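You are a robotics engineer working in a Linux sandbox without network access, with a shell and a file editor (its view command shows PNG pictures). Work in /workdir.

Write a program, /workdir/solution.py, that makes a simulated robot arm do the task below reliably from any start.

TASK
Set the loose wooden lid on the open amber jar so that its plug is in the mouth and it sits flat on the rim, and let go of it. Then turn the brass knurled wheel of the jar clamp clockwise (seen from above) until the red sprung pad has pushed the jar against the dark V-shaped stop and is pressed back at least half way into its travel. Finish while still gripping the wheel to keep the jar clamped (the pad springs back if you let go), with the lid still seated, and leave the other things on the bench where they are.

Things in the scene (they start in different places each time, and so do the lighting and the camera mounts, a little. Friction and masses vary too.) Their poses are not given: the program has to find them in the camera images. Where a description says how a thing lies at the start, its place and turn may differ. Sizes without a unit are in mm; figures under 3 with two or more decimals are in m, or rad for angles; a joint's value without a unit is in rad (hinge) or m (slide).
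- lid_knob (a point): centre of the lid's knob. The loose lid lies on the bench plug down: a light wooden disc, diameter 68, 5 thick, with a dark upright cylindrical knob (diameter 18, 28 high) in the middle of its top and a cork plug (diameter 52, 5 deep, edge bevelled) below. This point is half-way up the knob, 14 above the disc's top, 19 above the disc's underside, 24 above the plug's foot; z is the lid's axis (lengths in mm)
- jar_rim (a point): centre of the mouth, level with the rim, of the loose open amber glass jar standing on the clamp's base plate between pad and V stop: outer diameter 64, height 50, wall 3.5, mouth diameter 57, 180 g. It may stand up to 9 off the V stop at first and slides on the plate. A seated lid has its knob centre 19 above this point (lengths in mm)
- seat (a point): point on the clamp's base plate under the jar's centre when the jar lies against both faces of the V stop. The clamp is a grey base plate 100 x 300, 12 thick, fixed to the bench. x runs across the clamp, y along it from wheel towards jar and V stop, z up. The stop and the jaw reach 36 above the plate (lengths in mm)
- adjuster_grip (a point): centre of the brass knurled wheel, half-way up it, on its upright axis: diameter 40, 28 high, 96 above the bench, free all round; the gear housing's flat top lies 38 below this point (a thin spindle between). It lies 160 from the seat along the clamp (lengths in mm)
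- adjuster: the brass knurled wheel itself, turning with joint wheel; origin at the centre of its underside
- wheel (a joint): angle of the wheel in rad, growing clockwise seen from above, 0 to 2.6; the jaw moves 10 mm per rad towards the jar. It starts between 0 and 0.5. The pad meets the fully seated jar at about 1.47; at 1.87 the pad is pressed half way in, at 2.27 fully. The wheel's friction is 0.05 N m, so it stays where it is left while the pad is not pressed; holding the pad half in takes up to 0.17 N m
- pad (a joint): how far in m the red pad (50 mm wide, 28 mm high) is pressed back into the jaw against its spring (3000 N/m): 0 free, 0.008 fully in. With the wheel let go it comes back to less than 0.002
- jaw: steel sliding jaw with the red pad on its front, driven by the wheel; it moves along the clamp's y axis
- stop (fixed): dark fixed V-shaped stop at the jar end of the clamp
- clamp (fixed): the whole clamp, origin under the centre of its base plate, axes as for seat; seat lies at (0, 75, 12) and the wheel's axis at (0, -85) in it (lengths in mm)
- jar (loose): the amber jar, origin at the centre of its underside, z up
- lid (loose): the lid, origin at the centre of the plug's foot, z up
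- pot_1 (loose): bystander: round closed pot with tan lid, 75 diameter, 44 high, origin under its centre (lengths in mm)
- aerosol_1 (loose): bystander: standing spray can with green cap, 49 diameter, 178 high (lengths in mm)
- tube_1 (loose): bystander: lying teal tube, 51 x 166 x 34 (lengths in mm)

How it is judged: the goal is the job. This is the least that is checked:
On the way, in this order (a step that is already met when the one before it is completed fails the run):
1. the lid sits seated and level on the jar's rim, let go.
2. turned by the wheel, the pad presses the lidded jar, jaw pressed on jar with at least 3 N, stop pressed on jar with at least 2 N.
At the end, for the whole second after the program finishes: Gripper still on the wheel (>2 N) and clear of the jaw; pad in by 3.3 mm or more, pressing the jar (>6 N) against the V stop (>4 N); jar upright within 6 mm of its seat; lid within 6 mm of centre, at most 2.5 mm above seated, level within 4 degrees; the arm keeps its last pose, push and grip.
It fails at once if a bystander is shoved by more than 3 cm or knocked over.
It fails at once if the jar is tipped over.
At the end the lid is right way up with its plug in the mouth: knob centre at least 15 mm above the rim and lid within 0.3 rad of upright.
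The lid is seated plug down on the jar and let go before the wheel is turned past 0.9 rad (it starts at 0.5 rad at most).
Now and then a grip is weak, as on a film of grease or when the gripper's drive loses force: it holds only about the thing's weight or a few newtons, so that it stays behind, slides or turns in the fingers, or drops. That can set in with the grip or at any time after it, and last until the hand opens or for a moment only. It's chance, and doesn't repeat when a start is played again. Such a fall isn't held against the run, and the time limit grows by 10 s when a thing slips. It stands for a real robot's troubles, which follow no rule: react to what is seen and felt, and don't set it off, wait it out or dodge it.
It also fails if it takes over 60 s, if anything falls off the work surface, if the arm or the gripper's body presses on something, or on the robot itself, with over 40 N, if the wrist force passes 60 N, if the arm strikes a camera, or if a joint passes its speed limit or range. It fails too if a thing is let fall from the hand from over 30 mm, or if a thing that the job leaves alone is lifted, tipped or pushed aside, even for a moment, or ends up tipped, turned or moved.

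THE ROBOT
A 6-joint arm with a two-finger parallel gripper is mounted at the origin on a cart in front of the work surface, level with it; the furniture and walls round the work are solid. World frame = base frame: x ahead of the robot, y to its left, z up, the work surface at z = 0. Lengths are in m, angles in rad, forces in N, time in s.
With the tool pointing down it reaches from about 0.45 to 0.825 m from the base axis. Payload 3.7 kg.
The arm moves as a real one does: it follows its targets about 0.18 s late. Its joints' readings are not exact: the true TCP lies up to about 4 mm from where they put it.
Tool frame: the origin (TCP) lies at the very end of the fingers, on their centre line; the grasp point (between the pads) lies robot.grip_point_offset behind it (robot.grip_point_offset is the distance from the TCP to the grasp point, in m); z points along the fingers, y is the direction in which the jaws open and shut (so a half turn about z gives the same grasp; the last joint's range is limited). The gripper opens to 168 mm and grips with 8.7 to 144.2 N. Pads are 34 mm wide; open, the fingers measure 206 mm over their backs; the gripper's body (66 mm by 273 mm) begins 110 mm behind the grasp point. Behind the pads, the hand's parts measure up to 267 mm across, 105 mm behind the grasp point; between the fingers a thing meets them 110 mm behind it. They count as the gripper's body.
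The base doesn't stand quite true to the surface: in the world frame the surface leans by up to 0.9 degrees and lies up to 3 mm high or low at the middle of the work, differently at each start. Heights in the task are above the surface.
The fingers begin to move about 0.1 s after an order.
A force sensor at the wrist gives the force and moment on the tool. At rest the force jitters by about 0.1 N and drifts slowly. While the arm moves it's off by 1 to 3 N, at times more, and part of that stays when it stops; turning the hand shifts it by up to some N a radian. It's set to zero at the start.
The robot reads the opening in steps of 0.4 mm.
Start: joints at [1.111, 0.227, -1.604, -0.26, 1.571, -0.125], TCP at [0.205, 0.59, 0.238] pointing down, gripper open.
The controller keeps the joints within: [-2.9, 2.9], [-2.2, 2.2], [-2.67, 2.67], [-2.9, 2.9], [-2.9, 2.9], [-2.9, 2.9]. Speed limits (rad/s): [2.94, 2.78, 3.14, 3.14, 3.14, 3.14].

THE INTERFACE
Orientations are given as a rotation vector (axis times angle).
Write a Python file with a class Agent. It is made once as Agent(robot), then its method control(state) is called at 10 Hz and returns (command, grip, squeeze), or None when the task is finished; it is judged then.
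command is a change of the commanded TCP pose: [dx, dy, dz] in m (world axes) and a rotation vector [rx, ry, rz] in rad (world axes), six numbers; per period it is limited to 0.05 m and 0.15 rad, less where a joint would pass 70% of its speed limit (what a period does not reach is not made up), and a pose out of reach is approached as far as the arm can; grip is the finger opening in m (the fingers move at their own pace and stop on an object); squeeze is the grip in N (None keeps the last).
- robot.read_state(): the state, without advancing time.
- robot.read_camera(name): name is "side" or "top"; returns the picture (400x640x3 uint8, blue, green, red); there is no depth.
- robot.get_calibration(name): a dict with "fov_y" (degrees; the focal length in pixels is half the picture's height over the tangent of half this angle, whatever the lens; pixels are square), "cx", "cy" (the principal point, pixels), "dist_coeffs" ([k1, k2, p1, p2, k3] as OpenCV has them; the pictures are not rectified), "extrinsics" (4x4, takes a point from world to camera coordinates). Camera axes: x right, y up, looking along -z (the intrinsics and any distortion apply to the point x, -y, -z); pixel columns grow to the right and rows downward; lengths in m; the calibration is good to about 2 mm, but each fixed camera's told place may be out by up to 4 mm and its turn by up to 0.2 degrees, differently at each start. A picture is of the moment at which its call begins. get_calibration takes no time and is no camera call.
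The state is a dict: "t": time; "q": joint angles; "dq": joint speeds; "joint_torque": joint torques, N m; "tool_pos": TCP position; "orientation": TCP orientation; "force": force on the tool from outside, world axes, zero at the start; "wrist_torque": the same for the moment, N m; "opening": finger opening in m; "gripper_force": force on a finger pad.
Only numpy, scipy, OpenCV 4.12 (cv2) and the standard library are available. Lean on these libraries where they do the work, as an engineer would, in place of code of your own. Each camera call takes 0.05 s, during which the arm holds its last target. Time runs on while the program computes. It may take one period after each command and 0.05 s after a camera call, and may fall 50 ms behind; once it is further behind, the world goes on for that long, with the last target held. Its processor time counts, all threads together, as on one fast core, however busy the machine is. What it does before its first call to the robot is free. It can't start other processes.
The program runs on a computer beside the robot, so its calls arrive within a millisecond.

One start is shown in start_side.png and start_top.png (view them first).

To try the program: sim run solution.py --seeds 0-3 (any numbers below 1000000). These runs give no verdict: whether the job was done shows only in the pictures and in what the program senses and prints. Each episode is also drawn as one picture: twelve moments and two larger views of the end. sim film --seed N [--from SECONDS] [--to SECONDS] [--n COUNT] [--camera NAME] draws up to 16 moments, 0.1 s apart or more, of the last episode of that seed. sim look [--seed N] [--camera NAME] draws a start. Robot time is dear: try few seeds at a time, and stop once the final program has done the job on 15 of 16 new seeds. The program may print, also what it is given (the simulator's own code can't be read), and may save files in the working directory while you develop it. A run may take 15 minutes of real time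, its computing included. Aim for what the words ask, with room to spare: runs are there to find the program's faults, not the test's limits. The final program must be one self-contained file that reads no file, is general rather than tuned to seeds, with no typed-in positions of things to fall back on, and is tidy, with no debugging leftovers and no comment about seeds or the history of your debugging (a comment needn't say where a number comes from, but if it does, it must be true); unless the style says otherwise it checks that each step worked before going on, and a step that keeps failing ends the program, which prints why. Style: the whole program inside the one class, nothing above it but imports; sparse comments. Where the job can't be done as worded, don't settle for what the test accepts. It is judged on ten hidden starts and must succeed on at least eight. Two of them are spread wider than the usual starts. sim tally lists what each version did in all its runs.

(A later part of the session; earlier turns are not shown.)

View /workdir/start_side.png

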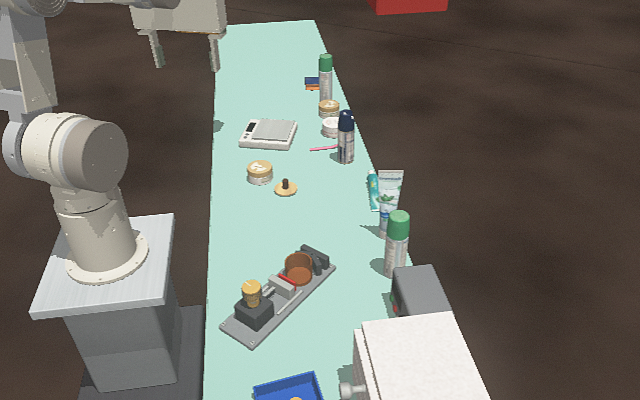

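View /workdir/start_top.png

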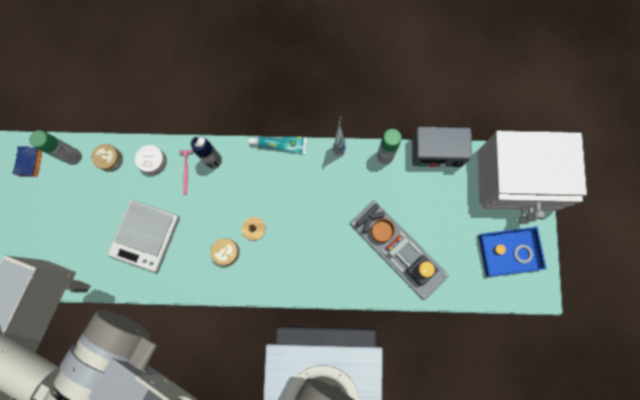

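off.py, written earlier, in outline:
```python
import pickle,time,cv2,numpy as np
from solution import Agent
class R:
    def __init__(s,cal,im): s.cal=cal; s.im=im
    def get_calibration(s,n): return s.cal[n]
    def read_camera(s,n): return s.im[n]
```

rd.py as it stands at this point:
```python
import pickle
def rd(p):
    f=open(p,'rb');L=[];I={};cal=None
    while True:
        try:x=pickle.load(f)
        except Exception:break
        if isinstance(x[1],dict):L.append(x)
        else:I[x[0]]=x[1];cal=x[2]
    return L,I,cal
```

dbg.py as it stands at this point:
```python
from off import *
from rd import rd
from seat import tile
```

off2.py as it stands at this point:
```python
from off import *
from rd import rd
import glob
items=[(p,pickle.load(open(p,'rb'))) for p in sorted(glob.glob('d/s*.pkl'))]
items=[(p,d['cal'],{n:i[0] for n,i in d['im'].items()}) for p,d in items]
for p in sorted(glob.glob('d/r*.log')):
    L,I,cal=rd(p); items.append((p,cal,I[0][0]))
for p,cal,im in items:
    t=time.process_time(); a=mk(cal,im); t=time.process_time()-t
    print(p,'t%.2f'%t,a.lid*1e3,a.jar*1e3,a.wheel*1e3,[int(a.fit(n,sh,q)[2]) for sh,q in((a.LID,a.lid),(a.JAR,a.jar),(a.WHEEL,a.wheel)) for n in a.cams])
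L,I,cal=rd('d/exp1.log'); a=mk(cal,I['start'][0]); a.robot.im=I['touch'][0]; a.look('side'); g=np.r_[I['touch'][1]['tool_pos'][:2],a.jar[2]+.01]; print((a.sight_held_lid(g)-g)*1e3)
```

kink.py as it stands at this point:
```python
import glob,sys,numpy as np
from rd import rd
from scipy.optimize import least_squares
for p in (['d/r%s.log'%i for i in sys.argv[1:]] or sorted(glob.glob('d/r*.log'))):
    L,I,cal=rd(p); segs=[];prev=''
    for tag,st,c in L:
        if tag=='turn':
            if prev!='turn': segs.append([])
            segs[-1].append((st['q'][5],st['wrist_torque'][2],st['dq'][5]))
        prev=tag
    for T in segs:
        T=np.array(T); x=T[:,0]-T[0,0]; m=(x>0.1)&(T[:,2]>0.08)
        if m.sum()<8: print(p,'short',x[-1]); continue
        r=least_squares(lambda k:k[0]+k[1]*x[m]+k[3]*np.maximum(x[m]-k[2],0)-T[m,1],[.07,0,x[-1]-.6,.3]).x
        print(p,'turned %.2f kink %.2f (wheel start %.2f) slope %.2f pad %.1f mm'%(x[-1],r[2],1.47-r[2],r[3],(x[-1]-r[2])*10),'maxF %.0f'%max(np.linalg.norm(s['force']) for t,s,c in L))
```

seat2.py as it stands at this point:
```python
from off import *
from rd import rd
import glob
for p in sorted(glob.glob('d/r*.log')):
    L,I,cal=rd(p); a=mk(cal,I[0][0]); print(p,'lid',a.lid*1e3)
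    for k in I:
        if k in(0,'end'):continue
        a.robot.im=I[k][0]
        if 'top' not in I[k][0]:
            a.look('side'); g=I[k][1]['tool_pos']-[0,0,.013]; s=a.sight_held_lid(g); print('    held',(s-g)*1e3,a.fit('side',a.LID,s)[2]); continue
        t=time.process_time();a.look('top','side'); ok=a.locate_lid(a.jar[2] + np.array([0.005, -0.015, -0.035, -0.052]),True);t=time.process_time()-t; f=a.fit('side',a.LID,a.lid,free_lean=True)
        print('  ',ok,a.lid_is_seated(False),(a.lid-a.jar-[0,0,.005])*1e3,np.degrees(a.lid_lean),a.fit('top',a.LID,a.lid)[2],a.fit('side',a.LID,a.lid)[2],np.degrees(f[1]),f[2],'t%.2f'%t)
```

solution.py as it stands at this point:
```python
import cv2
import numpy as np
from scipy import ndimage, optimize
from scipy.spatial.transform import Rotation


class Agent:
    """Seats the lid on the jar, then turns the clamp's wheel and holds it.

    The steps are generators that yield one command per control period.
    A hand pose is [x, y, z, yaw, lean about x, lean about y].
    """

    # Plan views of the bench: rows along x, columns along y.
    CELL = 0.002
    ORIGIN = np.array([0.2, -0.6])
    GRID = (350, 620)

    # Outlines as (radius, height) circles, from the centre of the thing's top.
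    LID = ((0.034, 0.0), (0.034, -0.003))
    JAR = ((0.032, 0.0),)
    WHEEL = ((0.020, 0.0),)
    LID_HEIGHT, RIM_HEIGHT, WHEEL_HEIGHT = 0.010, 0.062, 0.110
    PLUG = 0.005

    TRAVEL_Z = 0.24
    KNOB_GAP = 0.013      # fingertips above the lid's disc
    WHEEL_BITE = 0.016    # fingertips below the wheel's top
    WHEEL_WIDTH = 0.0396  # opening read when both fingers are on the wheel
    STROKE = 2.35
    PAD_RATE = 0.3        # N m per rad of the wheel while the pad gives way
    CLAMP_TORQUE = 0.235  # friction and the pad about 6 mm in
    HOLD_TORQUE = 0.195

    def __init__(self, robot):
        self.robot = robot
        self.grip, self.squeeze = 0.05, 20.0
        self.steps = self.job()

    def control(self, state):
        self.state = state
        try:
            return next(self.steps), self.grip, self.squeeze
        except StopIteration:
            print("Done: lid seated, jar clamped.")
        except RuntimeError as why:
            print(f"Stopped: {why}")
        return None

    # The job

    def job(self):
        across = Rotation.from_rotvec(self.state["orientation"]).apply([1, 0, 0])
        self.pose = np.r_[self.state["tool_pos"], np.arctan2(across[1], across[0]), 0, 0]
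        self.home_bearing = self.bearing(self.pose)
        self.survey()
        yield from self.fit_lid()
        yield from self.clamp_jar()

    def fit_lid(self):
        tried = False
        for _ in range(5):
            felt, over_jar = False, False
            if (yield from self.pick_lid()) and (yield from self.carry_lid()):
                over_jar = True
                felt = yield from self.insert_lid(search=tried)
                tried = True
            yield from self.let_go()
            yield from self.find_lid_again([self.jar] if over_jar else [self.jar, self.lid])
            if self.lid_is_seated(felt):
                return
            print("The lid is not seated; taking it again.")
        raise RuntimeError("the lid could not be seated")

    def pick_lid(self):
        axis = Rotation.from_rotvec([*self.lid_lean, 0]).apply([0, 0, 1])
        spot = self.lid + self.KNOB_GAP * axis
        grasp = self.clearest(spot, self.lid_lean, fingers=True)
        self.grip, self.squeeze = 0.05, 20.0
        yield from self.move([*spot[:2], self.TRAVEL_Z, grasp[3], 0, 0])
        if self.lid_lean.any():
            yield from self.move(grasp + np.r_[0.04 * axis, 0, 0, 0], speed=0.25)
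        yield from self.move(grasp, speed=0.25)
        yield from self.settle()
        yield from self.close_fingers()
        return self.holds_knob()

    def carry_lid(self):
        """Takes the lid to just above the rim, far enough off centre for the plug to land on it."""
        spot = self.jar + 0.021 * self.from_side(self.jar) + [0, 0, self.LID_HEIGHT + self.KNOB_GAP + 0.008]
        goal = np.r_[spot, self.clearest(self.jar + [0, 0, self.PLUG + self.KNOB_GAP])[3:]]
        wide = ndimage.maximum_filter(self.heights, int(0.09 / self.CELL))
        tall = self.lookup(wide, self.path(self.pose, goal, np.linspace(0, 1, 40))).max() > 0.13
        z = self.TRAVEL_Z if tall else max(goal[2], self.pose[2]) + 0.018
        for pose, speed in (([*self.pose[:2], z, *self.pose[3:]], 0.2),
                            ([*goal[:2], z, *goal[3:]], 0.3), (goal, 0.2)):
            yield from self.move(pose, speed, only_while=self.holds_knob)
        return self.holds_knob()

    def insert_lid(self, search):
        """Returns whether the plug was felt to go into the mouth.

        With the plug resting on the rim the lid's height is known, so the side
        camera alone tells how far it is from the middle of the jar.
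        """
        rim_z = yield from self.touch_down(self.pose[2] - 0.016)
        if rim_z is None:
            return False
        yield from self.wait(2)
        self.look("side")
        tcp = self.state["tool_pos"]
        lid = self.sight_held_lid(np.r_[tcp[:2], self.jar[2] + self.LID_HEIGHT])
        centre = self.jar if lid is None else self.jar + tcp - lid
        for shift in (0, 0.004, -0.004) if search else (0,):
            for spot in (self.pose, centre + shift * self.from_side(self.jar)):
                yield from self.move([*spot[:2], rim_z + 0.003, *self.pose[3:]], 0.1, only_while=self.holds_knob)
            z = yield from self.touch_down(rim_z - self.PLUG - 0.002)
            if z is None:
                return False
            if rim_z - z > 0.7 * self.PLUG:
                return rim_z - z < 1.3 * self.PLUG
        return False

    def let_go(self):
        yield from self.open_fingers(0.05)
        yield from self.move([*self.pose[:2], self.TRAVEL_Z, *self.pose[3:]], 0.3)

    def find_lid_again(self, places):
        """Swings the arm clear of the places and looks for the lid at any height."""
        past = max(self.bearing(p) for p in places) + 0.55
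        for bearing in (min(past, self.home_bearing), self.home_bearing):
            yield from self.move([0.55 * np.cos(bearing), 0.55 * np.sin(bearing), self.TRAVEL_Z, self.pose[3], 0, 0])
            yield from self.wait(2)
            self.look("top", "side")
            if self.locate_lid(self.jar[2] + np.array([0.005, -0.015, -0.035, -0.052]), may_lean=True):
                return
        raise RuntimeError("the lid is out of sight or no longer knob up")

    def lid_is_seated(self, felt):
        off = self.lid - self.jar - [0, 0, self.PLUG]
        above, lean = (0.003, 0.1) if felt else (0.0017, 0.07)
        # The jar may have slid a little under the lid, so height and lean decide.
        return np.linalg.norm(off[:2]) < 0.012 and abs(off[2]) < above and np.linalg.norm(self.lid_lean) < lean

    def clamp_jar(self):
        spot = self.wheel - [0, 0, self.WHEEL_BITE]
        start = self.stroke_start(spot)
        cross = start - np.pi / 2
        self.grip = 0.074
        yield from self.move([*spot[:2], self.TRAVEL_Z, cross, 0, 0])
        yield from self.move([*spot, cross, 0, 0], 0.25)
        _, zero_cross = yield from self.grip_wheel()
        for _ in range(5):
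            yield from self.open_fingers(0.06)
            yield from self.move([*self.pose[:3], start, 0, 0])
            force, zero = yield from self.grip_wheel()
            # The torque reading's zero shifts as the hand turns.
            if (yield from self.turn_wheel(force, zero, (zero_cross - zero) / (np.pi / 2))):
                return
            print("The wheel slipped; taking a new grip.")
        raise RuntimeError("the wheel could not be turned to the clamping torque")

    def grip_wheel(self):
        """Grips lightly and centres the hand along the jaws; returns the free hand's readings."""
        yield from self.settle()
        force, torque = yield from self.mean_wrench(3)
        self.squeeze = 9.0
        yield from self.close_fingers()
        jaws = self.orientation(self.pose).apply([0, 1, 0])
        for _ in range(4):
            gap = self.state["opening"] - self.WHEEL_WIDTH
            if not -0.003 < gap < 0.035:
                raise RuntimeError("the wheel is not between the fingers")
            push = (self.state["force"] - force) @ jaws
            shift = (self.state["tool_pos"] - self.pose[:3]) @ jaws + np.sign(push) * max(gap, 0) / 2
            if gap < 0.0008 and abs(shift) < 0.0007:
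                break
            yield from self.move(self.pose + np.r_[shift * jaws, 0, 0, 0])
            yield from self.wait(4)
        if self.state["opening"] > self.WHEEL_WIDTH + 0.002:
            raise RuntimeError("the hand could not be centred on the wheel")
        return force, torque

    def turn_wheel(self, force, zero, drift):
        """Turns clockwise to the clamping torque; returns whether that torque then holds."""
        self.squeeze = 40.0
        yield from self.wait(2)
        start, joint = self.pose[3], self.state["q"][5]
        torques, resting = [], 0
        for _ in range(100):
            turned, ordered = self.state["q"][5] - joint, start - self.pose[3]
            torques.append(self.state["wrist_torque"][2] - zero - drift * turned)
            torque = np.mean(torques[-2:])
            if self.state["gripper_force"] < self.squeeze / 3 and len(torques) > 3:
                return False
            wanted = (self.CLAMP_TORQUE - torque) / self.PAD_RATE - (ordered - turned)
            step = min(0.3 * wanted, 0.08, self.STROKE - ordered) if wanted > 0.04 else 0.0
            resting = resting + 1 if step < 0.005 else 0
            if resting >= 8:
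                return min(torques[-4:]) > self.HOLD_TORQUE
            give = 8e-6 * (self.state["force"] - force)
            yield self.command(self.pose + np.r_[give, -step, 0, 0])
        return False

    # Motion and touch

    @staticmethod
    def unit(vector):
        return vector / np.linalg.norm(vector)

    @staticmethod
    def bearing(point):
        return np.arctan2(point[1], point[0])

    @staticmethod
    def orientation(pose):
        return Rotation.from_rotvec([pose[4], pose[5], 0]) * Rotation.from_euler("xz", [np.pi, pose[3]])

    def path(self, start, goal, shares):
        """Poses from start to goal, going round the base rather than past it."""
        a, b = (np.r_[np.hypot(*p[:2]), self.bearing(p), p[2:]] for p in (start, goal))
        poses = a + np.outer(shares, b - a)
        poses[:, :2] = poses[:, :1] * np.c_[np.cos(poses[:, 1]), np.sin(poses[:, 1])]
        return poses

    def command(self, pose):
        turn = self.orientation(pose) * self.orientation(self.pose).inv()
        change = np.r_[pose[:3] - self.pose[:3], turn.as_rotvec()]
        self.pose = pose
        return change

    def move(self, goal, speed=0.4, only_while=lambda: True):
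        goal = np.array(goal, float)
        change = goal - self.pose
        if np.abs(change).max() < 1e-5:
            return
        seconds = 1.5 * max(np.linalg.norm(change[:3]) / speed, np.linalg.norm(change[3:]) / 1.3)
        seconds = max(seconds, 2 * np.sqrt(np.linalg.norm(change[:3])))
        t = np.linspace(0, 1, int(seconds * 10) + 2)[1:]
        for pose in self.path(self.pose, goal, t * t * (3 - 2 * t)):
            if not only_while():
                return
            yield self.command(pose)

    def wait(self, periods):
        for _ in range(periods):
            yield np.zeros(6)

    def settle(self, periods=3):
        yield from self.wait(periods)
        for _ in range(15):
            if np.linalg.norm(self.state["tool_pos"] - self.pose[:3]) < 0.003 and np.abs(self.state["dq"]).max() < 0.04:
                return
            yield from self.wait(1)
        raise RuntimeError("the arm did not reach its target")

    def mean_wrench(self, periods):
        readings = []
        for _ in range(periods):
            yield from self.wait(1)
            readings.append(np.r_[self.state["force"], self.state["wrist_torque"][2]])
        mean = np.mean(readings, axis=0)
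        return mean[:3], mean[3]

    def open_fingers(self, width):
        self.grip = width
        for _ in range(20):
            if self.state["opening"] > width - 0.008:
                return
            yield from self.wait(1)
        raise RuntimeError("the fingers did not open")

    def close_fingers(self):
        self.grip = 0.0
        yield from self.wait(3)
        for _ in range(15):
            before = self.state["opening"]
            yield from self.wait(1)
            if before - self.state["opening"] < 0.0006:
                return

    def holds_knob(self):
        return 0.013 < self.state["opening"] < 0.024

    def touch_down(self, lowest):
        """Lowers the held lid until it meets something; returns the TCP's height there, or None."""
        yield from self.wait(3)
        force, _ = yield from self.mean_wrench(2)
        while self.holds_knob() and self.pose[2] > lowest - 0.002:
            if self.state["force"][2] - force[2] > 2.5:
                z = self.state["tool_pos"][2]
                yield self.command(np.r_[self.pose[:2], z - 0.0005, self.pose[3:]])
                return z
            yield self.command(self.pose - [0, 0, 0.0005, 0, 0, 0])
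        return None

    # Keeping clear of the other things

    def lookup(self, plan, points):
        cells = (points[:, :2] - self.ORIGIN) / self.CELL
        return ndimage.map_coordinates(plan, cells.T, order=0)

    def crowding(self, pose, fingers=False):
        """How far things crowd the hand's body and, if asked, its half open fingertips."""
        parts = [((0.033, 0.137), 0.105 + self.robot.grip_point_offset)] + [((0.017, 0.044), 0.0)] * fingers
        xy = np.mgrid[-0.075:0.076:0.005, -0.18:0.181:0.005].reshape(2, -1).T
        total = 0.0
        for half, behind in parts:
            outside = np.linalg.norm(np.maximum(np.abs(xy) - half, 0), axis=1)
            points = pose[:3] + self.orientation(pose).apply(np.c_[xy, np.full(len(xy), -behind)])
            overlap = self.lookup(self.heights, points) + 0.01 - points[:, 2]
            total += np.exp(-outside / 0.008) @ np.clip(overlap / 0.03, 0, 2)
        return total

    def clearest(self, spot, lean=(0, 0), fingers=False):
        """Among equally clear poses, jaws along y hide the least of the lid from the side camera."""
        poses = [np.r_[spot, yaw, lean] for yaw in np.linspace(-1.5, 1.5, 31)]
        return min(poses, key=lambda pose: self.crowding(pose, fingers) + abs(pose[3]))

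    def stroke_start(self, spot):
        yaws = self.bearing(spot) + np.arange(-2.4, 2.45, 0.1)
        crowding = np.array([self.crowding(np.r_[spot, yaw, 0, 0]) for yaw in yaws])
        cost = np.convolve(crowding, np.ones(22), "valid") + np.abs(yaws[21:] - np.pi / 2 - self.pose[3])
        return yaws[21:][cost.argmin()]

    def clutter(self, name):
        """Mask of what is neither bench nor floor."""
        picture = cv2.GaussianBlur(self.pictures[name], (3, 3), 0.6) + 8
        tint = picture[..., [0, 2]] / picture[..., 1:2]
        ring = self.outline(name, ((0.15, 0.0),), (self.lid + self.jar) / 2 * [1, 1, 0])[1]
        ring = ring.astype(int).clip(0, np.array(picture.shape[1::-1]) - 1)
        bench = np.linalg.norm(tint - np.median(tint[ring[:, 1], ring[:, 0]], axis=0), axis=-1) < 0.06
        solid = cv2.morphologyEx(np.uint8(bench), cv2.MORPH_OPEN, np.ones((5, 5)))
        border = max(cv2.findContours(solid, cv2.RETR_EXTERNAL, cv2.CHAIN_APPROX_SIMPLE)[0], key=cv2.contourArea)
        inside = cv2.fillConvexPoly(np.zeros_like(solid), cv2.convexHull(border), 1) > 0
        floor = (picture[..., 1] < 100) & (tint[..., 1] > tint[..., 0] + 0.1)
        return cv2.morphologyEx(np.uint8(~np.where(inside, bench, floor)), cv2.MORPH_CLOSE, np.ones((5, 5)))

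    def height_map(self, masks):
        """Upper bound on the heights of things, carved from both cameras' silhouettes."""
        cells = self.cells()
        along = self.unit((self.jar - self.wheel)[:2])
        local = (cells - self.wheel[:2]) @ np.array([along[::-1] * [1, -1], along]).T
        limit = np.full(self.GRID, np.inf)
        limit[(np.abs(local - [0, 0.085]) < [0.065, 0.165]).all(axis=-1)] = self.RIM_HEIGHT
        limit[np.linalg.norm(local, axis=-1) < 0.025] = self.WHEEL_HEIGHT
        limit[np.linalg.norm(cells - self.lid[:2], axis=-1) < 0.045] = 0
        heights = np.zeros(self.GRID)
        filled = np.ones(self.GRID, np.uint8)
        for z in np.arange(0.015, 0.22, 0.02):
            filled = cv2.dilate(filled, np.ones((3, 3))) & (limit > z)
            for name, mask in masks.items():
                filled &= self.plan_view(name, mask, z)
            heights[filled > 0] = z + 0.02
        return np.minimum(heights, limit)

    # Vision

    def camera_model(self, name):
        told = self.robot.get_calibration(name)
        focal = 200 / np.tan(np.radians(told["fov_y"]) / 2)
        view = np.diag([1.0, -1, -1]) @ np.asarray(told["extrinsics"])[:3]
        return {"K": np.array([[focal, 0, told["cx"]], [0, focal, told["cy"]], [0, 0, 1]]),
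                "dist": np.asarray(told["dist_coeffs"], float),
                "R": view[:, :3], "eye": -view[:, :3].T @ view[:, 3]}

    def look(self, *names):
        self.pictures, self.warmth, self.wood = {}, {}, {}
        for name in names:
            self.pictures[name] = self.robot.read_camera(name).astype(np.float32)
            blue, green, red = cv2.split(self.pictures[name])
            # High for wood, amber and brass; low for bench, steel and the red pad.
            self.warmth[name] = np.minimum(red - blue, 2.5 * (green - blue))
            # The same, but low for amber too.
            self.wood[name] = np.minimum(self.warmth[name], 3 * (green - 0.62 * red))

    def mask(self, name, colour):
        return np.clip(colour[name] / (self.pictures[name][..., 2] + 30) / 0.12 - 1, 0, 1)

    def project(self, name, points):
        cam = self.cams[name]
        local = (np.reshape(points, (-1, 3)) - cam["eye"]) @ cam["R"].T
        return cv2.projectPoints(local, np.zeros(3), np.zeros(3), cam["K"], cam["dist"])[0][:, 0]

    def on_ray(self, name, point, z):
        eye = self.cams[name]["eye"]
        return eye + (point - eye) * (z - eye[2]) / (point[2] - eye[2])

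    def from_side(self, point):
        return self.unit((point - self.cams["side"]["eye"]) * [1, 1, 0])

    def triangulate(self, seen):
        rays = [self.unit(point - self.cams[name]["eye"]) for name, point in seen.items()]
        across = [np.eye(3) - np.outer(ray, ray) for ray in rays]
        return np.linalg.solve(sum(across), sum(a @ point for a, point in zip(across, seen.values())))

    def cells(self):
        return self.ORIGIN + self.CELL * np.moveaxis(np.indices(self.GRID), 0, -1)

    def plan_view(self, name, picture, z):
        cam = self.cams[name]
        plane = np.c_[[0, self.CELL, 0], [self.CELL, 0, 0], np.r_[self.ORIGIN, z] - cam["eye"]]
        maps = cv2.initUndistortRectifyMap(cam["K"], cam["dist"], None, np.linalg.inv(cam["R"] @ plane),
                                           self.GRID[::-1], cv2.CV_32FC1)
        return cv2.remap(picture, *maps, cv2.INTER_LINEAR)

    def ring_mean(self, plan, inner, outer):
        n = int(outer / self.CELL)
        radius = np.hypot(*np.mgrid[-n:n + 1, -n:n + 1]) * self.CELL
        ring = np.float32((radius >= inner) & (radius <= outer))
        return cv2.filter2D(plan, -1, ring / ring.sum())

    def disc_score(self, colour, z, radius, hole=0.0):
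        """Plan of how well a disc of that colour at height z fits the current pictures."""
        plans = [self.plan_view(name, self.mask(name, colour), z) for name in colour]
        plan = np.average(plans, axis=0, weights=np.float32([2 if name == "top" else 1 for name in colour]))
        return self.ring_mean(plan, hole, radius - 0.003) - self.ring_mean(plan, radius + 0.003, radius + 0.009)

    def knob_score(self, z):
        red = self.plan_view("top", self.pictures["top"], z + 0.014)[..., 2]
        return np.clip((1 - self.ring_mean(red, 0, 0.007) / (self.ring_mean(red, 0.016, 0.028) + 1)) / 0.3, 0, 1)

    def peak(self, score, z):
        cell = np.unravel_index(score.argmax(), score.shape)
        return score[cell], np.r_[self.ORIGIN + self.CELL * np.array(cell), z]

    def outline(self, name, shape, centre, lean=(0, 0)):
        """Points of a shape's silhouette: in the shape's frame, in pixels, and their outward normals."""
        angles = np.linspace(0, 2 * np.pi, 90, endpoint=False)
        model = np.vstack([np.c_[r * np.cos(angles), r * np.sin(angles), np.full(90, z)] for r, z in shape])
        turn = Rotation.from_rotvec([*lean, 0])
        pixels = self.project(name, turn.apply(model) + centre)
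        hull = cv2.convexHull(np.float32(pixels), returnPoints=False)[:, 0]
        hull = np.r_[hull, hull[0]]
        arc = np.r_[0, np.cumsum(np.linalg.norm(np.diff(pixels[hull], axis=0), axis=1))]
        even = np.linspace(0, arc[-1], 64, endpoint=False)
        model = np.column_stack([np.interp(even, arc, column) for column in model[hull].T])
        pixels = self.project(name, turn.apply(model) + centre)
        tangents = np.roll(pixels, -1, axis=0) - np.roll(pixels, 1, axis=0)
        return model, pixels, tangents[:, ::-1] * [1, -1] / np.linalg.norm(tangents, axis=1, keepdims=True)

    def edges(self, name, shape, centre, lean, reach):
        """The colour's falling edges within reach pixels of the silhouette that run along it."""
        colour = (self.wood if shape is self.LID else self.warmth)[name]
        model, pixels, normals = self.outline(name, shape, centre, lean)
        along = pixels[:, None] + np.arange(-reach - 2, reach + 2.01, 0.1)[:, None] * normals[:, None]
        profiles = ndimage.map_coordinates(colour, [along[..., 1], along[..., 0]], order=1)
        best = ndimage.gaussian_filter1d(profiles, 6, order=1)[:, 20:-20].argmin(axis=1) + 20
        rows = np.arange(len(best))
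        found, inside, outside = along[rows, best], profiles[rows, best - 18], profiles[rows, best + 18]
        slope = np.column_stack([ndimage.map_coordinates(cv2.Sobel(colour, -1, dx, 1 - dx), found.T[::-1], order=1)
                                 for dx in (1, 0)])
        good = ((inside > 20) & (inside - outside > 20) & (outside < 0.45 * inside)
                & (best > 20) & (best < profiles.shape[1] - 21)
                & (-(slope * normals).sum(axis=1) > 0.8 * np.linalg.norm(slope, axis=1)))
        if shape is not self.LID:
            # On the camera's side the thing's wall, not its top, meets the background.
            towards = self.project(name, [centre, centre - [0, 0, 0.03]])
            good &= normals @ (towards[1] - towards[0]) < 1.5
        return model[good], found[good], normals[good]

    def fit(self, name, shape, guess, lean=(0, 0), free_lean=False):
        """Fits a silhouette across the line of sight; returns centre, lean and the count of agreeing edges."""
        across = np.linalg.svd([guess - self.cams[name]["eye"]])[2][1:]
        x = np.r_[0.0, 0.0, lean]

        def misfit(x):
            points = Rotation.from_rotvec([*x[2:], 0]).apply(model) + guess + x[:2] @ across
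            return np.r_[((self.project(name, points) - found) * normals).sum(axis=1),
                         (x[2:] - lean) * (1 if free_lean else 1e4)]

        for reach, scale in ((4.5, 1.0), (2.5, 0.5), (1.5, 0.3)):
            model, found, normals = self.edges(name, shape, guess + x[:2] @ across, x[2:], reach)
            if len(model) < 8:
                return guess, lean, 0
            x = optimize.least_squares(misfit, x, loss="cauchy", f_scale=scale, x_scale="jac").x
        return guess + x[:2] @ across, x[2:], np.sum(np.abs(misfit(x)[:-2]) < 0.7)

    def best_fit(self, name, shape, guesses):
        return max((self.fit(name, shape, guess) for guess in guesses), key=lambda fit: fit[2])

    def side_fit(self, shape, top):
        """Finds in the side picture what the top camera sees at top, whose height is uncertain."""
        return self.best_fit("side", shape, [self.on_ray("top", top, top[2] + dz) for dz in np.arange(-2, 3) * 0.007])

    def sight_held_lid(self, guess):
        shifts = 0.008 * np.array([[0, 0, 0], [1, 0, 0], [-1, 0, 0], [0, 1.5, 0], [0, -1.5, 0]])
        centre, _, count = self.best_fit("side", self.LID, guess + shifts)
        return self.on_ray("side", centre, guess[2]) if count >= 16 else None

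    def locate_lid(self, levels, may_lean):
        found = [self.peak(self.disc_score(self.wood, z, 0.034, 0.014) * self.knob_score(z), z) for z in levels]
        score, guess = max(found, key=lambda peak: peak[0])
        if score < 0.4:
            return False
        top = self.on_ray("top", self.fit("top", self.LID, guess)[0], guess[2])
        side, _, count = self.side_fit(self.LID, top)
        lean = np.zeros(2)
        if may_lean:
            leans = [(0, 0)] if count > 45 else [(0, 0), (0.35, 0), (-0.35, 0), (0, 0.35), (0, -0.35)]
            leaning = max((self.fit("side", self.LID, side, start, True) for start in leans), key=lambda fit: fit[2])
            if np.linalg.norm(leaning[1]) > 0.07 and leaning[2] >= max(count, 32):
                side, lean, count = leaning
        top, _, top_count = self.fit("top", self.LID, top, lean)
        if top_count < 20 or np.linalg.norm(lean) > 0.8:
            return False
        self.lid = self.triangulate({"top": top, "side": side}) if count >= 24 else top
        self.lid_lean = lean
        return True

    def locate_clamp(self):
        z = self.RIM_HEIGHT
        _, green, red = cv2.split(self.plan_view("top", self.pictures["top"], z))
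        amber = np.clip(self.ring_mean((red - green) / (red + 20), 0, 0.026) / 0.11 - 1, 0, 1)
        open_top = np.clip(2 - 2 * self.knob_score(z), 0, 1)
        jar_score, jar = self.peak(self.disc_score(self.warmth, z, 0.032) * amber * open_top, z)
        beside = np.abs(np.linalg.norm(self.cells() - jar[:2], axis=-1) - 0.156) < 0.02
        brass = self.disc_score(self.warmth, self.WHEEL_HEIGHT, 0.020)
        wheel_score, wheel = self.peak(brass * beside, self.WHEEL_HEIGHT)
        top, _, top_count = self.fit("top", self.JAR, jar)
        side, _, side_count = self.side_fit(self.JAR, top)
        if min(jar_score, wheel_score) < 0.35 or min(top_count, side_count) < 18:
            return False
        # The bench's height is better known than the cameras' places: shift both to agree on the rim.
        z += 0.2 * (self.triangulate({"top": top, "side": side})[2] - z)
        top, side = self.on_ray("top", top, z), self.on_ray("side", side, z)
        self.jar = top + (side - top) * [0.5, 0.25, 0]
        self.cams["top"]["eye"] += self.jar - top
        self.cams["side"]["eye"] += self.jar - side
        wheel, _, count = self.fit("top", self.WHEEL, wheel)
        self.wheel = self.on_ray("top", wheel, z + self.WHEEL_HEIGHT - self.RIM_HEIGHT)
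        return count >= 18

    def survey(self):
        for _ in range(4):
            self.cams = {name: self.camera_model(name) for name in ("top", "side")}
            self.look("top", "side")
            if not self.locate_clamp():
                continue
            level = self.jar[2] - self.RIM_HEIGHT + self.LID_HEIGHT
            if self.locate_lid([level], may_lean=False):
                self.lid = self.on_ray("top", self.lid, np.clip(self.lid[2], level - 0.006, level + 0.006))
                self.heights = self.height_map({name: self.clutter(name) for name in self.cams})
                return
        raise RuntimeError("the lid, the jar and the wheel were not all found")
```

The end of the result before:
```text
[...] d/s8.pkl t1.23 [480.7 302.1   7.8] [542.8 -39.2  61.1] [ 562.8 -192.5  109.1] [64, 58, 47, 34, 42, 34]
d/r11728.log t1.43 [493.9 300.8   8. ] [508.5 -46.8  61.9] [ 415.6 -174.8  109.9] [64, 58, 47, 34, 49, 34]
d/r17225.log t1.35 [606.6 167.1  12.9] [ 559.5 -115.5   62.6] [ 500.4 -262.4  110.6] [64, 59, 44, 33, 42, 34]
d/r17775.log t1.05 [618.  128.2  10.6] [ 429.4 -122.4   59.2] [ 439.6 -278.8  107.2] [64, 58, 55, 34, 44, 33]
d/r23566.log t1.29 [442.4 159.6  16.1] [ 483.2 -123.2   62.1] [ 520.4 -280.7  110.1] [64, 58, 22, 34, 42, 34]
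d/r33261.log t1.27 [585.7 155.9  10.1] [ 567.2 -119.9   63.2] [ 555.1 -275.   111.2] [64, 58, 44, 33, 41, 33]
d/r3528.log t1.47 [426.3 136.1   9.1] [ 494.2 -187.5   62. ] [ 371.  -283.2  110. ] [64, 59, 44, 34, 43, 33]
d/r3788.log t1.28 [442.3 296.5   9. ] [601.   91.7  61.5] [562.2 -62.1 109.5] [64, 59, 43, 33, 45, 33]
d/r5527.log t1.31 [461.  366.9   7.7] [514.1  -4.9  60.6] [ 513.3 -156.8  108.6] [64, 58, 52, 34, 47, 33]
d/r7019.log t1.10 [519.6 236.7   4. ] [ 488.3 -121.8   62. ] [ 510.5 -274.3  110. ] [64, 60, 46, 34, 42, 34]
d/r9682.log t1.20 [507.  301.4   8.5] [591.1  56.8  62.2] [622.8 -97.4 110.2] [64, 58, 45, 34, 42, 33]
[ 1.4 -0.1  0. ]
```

```bash
cd /workdir; cat > dbg.py <<'E'
from off import *
from rd import rd
def draw(a,n,sh,c,reach=2.5):
    u=a.project(n,c)[0].astype(int)-[20,20]
    im=cv2.resize(a.pictures[n].astype(np.uint8)[u[1]:u[1]+40,u[0]:u[0]+40],None,fx=10,fy=10,interpolation=cv2.INTER_NEAREST)
    w=cv2.resize(cv2.cvtColor(np.clip(a.warmth[n]*2+40,0,255).astype(np.uint8),8)[u[1]:u[1]+40,u[0]:u[0]+40],None,fx=10,fy=10,interpolation=cv2.INTER_NEAREST)
    for i in(im,w):
        for p in a.outline(n,sh,c)[1]: cv2.circle(i,tuple(((p-u+.5)*10).astype(int).tolist()),2,(255,0,0),-1)
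        for p in a.edges(n,sh,c,(0,0),reach)[1]: cv2.circle(i,tuple(((p-u+.5)*10).astype(int).tolist()),2,(0,255,0),-1)
    return np.vstack([im,w])
if __name__=='__main__':
    L,I,cal=rd('d/r23566.log')
    a=Agent(R(cal,I[0][0])); a.cams={n:a.camera_model(n) for n in('top','side')}; a.look('top','side')
    calls=[]; f=a.fit
    def fit(n,sh,g,*k): r=f(n,sh,g,*k); calls.append((n,sh,g,r)); print(n,g*1e3,r[0]*1e3,r[2]); return r
    a.fit=fit; a.locate_clamp(); a.cams={n:a.camera_model(n) for n in('top','side')}
    cv2.imwrite('m.png',np.hstack([draw(a,'top',a.JAR,calls[0][2],4.5),draw(a,'top',a.JAR,calls[0][3][0]),draw(a,'top',a.JAR,np.array([.4885,-.1316,.062]))]))
E
python3 dbg.py
```

View /workdir/m.png

```text
top [ 486. -128.   62.] [ 475.6 -124.    60. ] 21
side [ 477.6 -125.5   46. ] [ 477.6 -125.5   46. ] 0
side [ 476.6 -124.8   53. ] [ 491.3 -119.3   59.9] 34
side [ 475.6 -124.    60. ] [ 491.1 -122.4   62.7] 34
side [ 474.6 -123.2   67. ] [ 490.8 -125.6   65.5] 34
side [ 473.6 -122.5   74. ] [ 490.6 -128.7   68.1] 34
top [ 512. -278.  110.] [ 520.1 -280.2  111.9] 42
```

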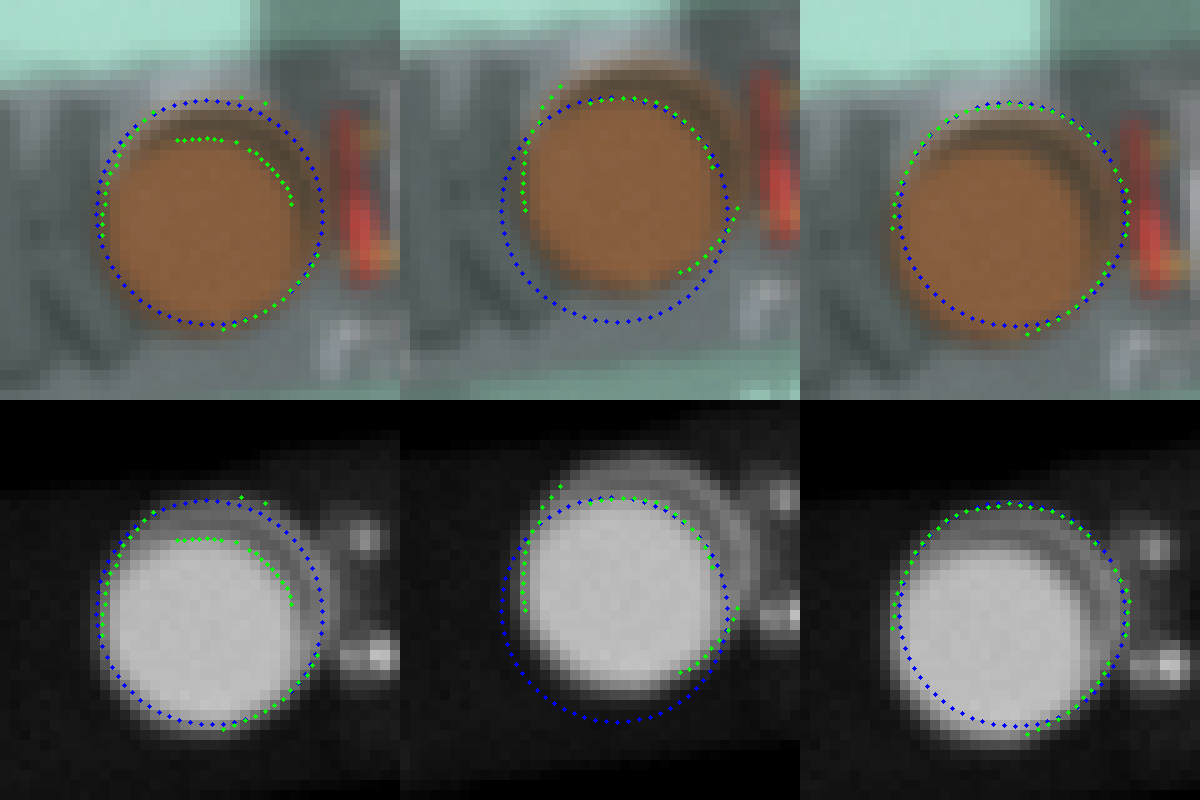

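```bash
cd /workdir; python3 - <<'E'
t=open('solution.py').read()
def rep(a,b):
    global t
    assert t.count(a)==1,a
    t=t.replace(a,b)
def span(a,b,new):
    global t
    i=t.index(a); j=t.index(b,i); t=t[:i]+new+t[j:]
rep("""        return model, pixels, tangents[:, ::-1] * [1, -1] / np.linalg.norm(tangents, axis=1, keepdims=True)
""","""        normals = tangents[:, ::-1] * [1, -1] / np.linalg.norm(tangents, axis=1, keepdims=True)
        # Where a tall thing's wall shows, the outline of its top is not the silhouette.
        wall = np.diff(self.project(name, [centre, centre - [0, 0, 0.03]]), axis=0)[0]
        keep = (normals @ wall < 1.5) | (shape not in (self.JAR, self.WHEEL))
        return model[keep], pixels[keep], normals[keep]
""")
span("    def edges","    def locate_lid",'''    @staticmethod
    def sample(picture, pixels):
        return ndimage.map_coordinates(picture, [pixels[..., 1], pixels[..., 0]], order=1)

    def edges(self, colour, pixels, normals, reach):
        """The colour's steepest fall within reach pixels along each normal, and whether it is a true edge."""
        along = pixels[:, None] + np.arange(-reach - 2, reach + 2.01, 0.1)[:, None] * normals[:, None]
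        profiles = self.sample(colour, along)
        best = ndimage.gaussian_filter1d(profiles, 6, order=1)[:, 20:-20].argmin(axis=1) + 20
        rows = np.arange(len(best))
        found, inside, outside = along[rows, best], profiles[rows, best - 18], profiles[rows, best + 18]
        fall = np.column_stack([self.sample(colour, found - d) - self.sample(colour, found + d) for d in np.eye(2)])
        return found, ((inside > 20) & (inside - outside > 20) & (outside < 0.45 * inside)
                       & (best > 20) & (best < profiles.shape[1] - 21)
                       & ((fall * normals).sum(axis=1) > 0.8 * np.linalg.norm(fall, axis=1)))

    def fit(self, name, shape, guess, lean=(0, 0), free_lean=False):
        """Fits a silhouette across the line of sight; returns centre, lean and the count of agreeing edges."""
        cam = self.cams[name]
        colour = (self.wood if shape is self.LID else self.warmth)[name]
        per_pixel = cam["R"][:2] * (cam["R"][2] @ (guess - cam["eye"])) / cam["K"][0, 0]

        _, pixels, normals = self.outline(name, shape, guess, lean)
        shifts = np.mgrid[-7:7.1:0.5, -7:7.1:0.5].reshape(2, -1).T
        tried = pixels + shifts[:, None]
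        fall = self.sample(colour, tried - 0.7 * normals) - self.sample(colour, tried + 0.7 * normals)
        x = np.r_[shifts[np.sqrt(np.clip(fall - 4, 0, 60)).sum(axis=1).argmax()], lean]

        def misfit(x):
            points = Rotation.from_rotvec([*x[2:], 0]).apply(model[good]) + guess + x[:2] @ per_pixel
            return np.r_[((self.project(name, points) - found[good]) * normals[good]).sum(axis=1),
                         (x[2:] - lean) * (1 if free_lean else 1e4)]

        for reach, scale in ((3.5 if free_lean else 2, 0.8), (2, 0.4), (1.5, 0.3)):
            model, pixels, normals = self.outline(name, shape, guess + x[:2] @ per_pixel, x[2:])
            found, good = self.edges(colour, pixels, normals, reach)
            if good.sum() < 8:
                return guess, np.array(lean), 0
            x = optimize.least_squares(misfit, x, loss="cauchy", f_scale=scale, x_scale="jac").x
        return guess + x[:2] @ per_pixel, x[2:], np.sum(np.abs(misfit(x)[:-2]) < 0.7)

    def sight_held_lid(self, guess):
        centre, _, count = self.fit("side", self.LID, guess)
        return self.on_ray("side", centre, guess[2]) if count >= 16 else None

''')
rep("self.side_fit(self.LID, top)",'self.fit("side", self.LID, top)')
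rep('''        side, _, side_count = self.side_fit(self.JAR, top)
''','''        side, _, side_count = self.fit("side", self.JAR, self.on_ray("top", top, z))
''')
rep("min(top_count, side_count) < 18","top_count < 28 or side_count < 18")
open('solution.py','w').write(t)
E
OMP_NUM_THREADS=1 python3 off2.py; sed -i 's/s=a.sight_held_lid(g); print/s=a.sight_held_lid(g); s is None or print/' seat2.py; OMP_NUM_THREADS=1 python3 seat2.py
```

```text
d/s0.pkl t0.72 [606.6 167.   13.1] [ 559.5 -115.5   62.5] [ 500.3 -262.4  110.5] [64, 59, 45, 33, 42, 34]
d/s1.pkl t0.90 [460.9 366.9   7.9] [514.1  -5.   60.6] [ 513.3 -156.9  108.6] [64, 58, 52, 34, 47, 33]
d/s11.pkl t0.86 [426.2 136.    9.4] [ 494.2 -187.6   62. ] [ 371.  -283.2  110. ] [64, 58, 44, 34, 43, 33]
d/s16.pkl t0.69 [507.  301.2   8.9] [591.1  56.8  62.2] [622.9 -97.4 110.2] [64, 58, 45, 34, 42, 33]
d/s19.pkl t0.94 [442.3 296.4   9.2] [601.   91.6  61.5] [562.1 -62.1 109.5] [64, 58, 43, 33, 45, 33]
d/s20.pkl t0.86 [519.7 236.7   4. ] [ 488.4 -121.9   62. ] [ 510.3 -274.4  110. ] [64, 59, 46, 34, 42, 34]
d/s23.pkl t0.64 [585.6 155.8  10.4] [ 567.2 -120.1   63.1] [ 555.  -275.1  111.1] [64, 58, 44, 33, 41, 33]
d/s24.pkl t0.78 [617.9 128.1  10.6] [ 429.5 -122.7   59.2] [ 439.5 -278.8  107.2] [64, 58, 52, 34, 44, 33]
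d/s25.pkl t0.95 [442.7 161.8  11.6] [ 489.4 -129.    63.4] [ 513.8 -279.1  111.4] [64, 58, 42, 34, 42, 34]
d/s6.pkl t0.77 [579.6 306.7  10.4] [452.2   2.1  63.2] [ 445.2 -151.4  111.2] [64, 58, 60, 33, 53, 34]
d/s8.pkl t0.83 [480.6 302.1   8. ] [542.8 -39.3  61.1] [ 562.8 -192.6  109.1] [64, 58, 47, 34, 42, 34]
d/r11728.log t0.88 [493.8 301.4   7.7] [508.6 -46.9  61.9] [ 415.6 -174.9  109.9] [64, 58, 47, 34, 48, 34]
d/r17225.log t0.77 [606.6 167.   13.1] [ 559.5 -115.5   62.5] [ 500.4 -262.4  110.5] [64, 59, 44, 33, 42, 34]
d/r17775.log t0.84 [617.9 128.1  10.8] [ 429.5 -122.6   59.2] [ 439.6 -278.9  107.2] [64, 58, 54, 34, 44, 33]
d/r23566.log t0.91 [442.7 161.9  11.5] [ 489.5 -129.    63.4] [ 513.8 -279.   111.4] [64, 58, 43, 34, 42, 34]
d/r33261.log t0.87 [585.6 155.8  10.4] [ 567.2 -120.    63.1] [ 555.1 -275.1  111.1] [64, 58, 44, 33, 41, 33]
d/r3528.log t0.66 [426.3 136.    9.4] [ 494.2 -187.6   62. ] [ 370.9 -283.2  110. ] [64, 59, 44, 34, 43, 33]
d/r3788.log t0.58 [442.3 296.5   9.1] [601.   91.7  61.5] [562.2 -62.1 109.5] [64, 59, 43, 33, 45, 33]
d/r5527.log t0.60 [460.9 366.8   7.9] [514.2  -4.9  60.6] [ 513.3 -156.9  108.6] [64, 58, 52, 34, 47, 33]
d/r7019.log t0.55 [519.6 236.7   4. ] [ 488.4 -121.8   62. ] [ 510.5 -274.4  110. ] [64, 60, 46, 34, 42, 34]
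d/r9682.log t0.58 [506.9 301.2   8.8] [591.1  56.8  62.2] [622.8 -97.4 110.2] [64, 58, 45, 34, 42, 33]
[1.4 0.1 0. ]
d/r11728.log lid [493.8 301.4   7.7]
    held [-2.5  1.2  0. ] 48
   True True [ 1.1 -0.  -0.3] [0. 0.] 55 46 [-3.6 -0.3] 55 t0.45
d/r17225.log lid [606.6 167.   13.1]
    held [ 2.1 -1.4 -0. ] 50
   True True [ 1.1  1.  -0. ] [0. 0.] 59 54 [-0.8  0.6] 55 t0.48
d/r17775.log lid [617.9 128.1  10.8]
    held [ 2.4  2.1 -0. ] 50
   True True [ 1.1  1.3 -0.9] [0. 0.] 58 57 [ 0.8 -0.5] 56 t0.53
d/r23566.log lid [442.7 161.9  11.5]
   False False [-46.8 290.9 -56.9] [0. 0.] 0 0 [0. 0.] 0 t0.28
   False False [-46.8 290.9 -56.9] [0. 0.] 0 0 [0. 0.] 0 t0.26
   False False [-46.8 290.9 -56.9] [0. 0.] 0 0 [0. 0.] 0 t0.26
d/r33261.log lid [585.6 155.8  10.4]
    held [-0.8 -2.7 -0. ] 51
   True False [ 0.1 -7.2  3.4] [-8.6 -1.1] 54 30 [-8.7 -1.1] 52 t0.74
    held [-0.9 -3.5  0. ] 51
   True False [0.4 6.2 3.5] [ 7.3 -2. ] 57 37 [ 7.1 -1.9] 59 t0.66
    held [ 1.9 -6.6  0. ] 40
   True False [7.8 0.7 3.6] [ 1.5 -9. ] 57 35 [ 1.3 -9.1] 56 t0.63
    held [-0.6 -1.4 -0. ] 51
   True True [-0.1 -2.1  0.8] [0. 0.] 56 57 [-1.6 -1.1] 56 t0.44
d/r3528.log lid [426.3 136.    9.4]
    held [-0.6 -3.2  0. ] 51
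   True True [ 1.7  0.5 -0. ] [0. 0.] 61 39 [-0.  -1.1] 41 t0.55
d/r3788.log lid [442.3 296.5   9.1]
    held [-2.7  4.9  0. ] 50
   True True [ 0.5  3.  -0.4] [0. 0.] 50 54 [ 0.7 -0.4] 56 t0.40
d/r5527.log lid [460.9 366.8   7.9]
    held [-4.3  3.1  0. ] 51
   True True [-3.4  1.5 -0.3] [0. 0.] 57 59 [0.1 1.5] 59 t0.39
    held [-0.2  1.7 -0. ] 52
   True True [-2.7  8.6 -0.5] [0. 0.] 61 58 [0.5 1.7] 59 t0.43
    held [-0.9  0.6 -0. ] 51
   True True [-0.8  7.6 -0.6] [0. 0.] 57 56 [0.4 1.3] 58 t0.50
d/r7019.log lid [519.6 236.7   4. ]
   True False [ 29.1 356.6 -63. ] [0. 0.] 64 58 [ 0.2 -0.5] 58 t0.41
    held [ 0.1 -2.8 -0. ] 51
   True True [ 0.9  0.7 -0.9] [0. 0.] 41 59 [ 0.1 -1.5] 59 t0.50
d/r9682.log lid [506.9 301.2   8.8]
    held [-0.2 -3.9 -0. ] 49
   True True [ 0.7  1.6 -0.1] [0. 0.] 60 57 [-0.9  1.3] 54 t0.38
```

```bash
cd /workdir; sed -i 's/ac\*0.066+al\*0.035/ac*0.071-al*0.028/; s/0.012+0.023+0.012/0.012+0.023+0.008/' inj.txt; sed -i 's/yield from s.move(\[\*p,\*s.pose\[2:\]\]);/yield from s.move([*p,*s.pose[2:]]); yield from s.wait(2);/' inj.txt; cat solution.py wrap.txt inj.txt > exp2.py; sim run exp2.py --seeds 25
```

```text
seed 25: ran (47.99 s, 0.34 s of it while the program computed)
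  peaks (forces smoothed over 0.04 s; joint_speed as a share of its limit): {'wrist_N': 20.15, 'joint_speed': 0.39}
  printed:
    log 23566
    lid [442.7 161.9  11.5] jar [ 489.5 -129.    63.4] wheel [ 513.8 -279.   111.4]
    12.5 seated? False felt False off [ 81.7 -13.4 -55.9] lean [-0.9  8.5]
    The lid is not seated; taking it again.
    21.5 touch 86.6 after 7.8
    21.7 held (array([-0.6, -0.2,  0. ]), 38) yaw 0.0
    24.9 touch 81.9 after 7.7
    27.4 seated? True felt True off [ 0.3  1.4 -0.5] lean [0. 0.]
    31.8 centred [-1.2 -1.5] F [-7.1  3.4 10.5] zero 0.001
    35.0 centred [0. 0.] F [ 8.5 -6.1 -6. ] zero -0.005
    39.7 turned 2.00 True torque 0.234 drift 0.004 F [ 3.9 -7.  -5. ] q6 0.46
    The wheel slipped; taking a new grip.
    43.4 centred [0. 0.] F [-3.4  3.2  1.9] zero -0.005
    46.6 turned 0.47 True torque 0.231 drift 0.004 F [  5.8  -2.9 -10.6] q6 -1.06
    Done: lid seated, jar clamped.
seed 25 drawn, picture: /workdir/pics/film_24_25.png
1 run
```

```bash
cd /workdir; cat solution.py wrap.txt > dev.py; sim run dev.py --seeds 74,60,63,44,70 | grep -v drawn | tee o.txt; python3 kink.py $(grep ' log ' o.txt | awk '{print $2}')
```

```text
seed 74: ran (29.84 s, 0.29 s of it while the program computed)
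  peaks (forces smoothed over 0.04 s; joint_speed as a share of its limit): {'wrist_N': 26.94, 'joint_speed': 0.39}
  printed:
    log 19807
    lid [550.8 307.5   5.4] jar [562.   39.3  62.2] wheel [ 574.8 -116.9  110.2]
    10.9 touch 84.4 after 8.8
    11.1 held (array([ 1.3, -3.9,  0. ]), 26) yaw 0.0
    14.1 touch 79.7 after 7.7
    16.8 seated? True felt True off [0.7 0.4 0.1] lean [0. 0.]
    20.8 centred [0. 0.] F [-3.3  0.8  4.7] zero 0.004
    24.6 centred [-4.9  4.7] F [3.8 4.2 0.3] zero -0.003
    28.4 turned 2.04 True torque 0.233 drift 0.005 F [ 6.2 -4.6 -7.6] q6 0.91
    Done: lid seated, jar clamped.
seed 60: ran (34.32 s, 0.27 s of it while the program computed)
  peaks (forces smoothed over 0.04 s; joint_speed as a share of its limit): {'wrist_N': 24.32, 'joint_speed': 0.39}
  printed:
    log 5866
    lid [514.9 232.1  12.5] jar [429.8 -30.3  62.4] wheel [ 557.6 -115.4  110.4]
    4.5 carry failed 0.00374 [514.9 232.1  77.6]
    7.3 seated? False felt False off [ 84.  261.7 -54.7] lean [0. 0.]
    The lid is not seated; taking it again.
    15.2 touch 87.3 after 6.1
    15.3 held (array([-0., -1.,  0.]), 47) yaw 0.0
    18.4 touch 82.3 after 7.9
    20.9 seated? True felt True off [ 0.3  0.4 -0.6] lean [0. 0.]
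    25.1 centred [-0.9 -0.7] F [-1.5  0.5  6.2] zero -0.006
    28.8 centred [-0.8  0.9] F [ 11.7  -0.3 -10.1] zero 0.004
    32.9 turned 1.91 True torque 0.235 drift -0.006 F [ 0.4 -4.2 -4.3] q6 0.87
    Done: lid seated, jar clamped.
seed 63: ran (28.66 s, 0.21 s of it while the program computed)
  peaks (forces smoothed over 0.04 s; joint_speed as a share of its limit): {'wrist_N': 11.87, 'joint_speed': 0.46}
  printed:
    log 5513
    lid [620.8 169.2  12. ] jar [592.3  14.7  63.9] wheel [ 626.8 -139.3  111.9]
    9.2 touch 88.3 after 6.7
    9.4 held (array([-0.9, -2.7, -0. ]), 51) yaw 0.0
    12.5 touch 83.5 after 7.8
    15.1 seated? True felt True off [ 0.4  1.4 -0.6] lean [0. 0.]
    19.8 centred [0. 0.] F [ 6.2 -1.6 -1.9] zero 0.001
    23.5 centred [1.1 1.8] F [-1.7  1.6  3.8] zero -0.004
    27.3 turned 1.67 True torque 0.233 drift 0.003 F [-0.9  0.4  1.5] q6 1.85
    Done: lid seated, jar clamped.
seed 44: ran (29.68 s, 0.23 s of it while the program computed)
  peaks (forces smoothed over 0.04 s; joint_speed as a share of its limit): {'wrist_N': 24.36, 'joint_speed': 0.39}
  printed:
    log 17508
    lid [530.4 349.7   3.2] jar [ 450.9 -174.2   61.2] wheel [ 530.5 -306.3  109.2]
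    10.1 touch 85.2 after 7.1
    10.3 held (array([ 0.6, -2.2, -0. ]), 33) yaw 0.0
    13.4 touch 80.5 after 7.7
    16.0 seated? True felt True off [ 0.9  0.8 -0.9] lean [0. 0.]
    20.3 centred [-1.3 -1.9] F [-5.9  2.4  9. ] zero -0.030
    24.1 centred [-4.2  2.9] F [-1.   0.8 -1. ] zero -0.001
    28.3 turned 1.79 True torque 0.253 drift -0.019 F [ 5.1 -6.1 -7.6] q6 0.15
    Done: lid seated, jar clamped.
seed 70: ran (29.25 s, 0.3 s of it while the program computed)
  peaks (forces smoothed over 0.04 s; joint_speed as a share of its limit): {'wrist_N': 27.56, 'joint_speed': 0.39}
  printed:
    log 43436
    lid [328.6 321.5  11. ] jar [488.6 -75.6  61.2] wheel [ 552.2 -214.7  109.2]
    9.2 touch 85.5 after 6.7
    9.4 held (array([-0.5,  3.6,  0. ]), 37) yaw 0.0
    12.8 touch 80.2 after 8.3
    15.4 seated? True felt True off [ 1.   0.9 -0.5] lean [0. 0.]
    20.1 centred [-3.8 -2.7] F [ 13.2 -10.1  -8.1] zero 0.014
    23.8 centred [ 0.6 -0.8] F [ 12.3 -13.5 -15.3] zero 0.007
    27.9 turned 2.03 True torque 0.236 drift 0.005 F [ 1.3 -0.9 -3.1] q6 0.89
    Done: lid seated, jar clamped.
5 run
d/r19807.log turned 2.04 kink 1.40 (wheel start 0.07) slope 0.25 pad 6.4 mm maxF 27
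d/r5866.log turned 1.91 kink 1.30 (wheel start 0.17) slope 0.21 pad 6.1 mm maxF 25
d/r5513.log turned 1.67 kink 1.07 (wheel start 0.40) slope 0.17 pad 6.1 mm maxF 12
d/r17508.log turned 1.79 kink 1.08 (wheel start 0.39) slope 0.20 pad 7.0 mm maxF 24
d/r43436.log turned 2.03 kink 1.33 (wheel start 0.14) slope 0.21 pad 6.9 mm maxF 27
```

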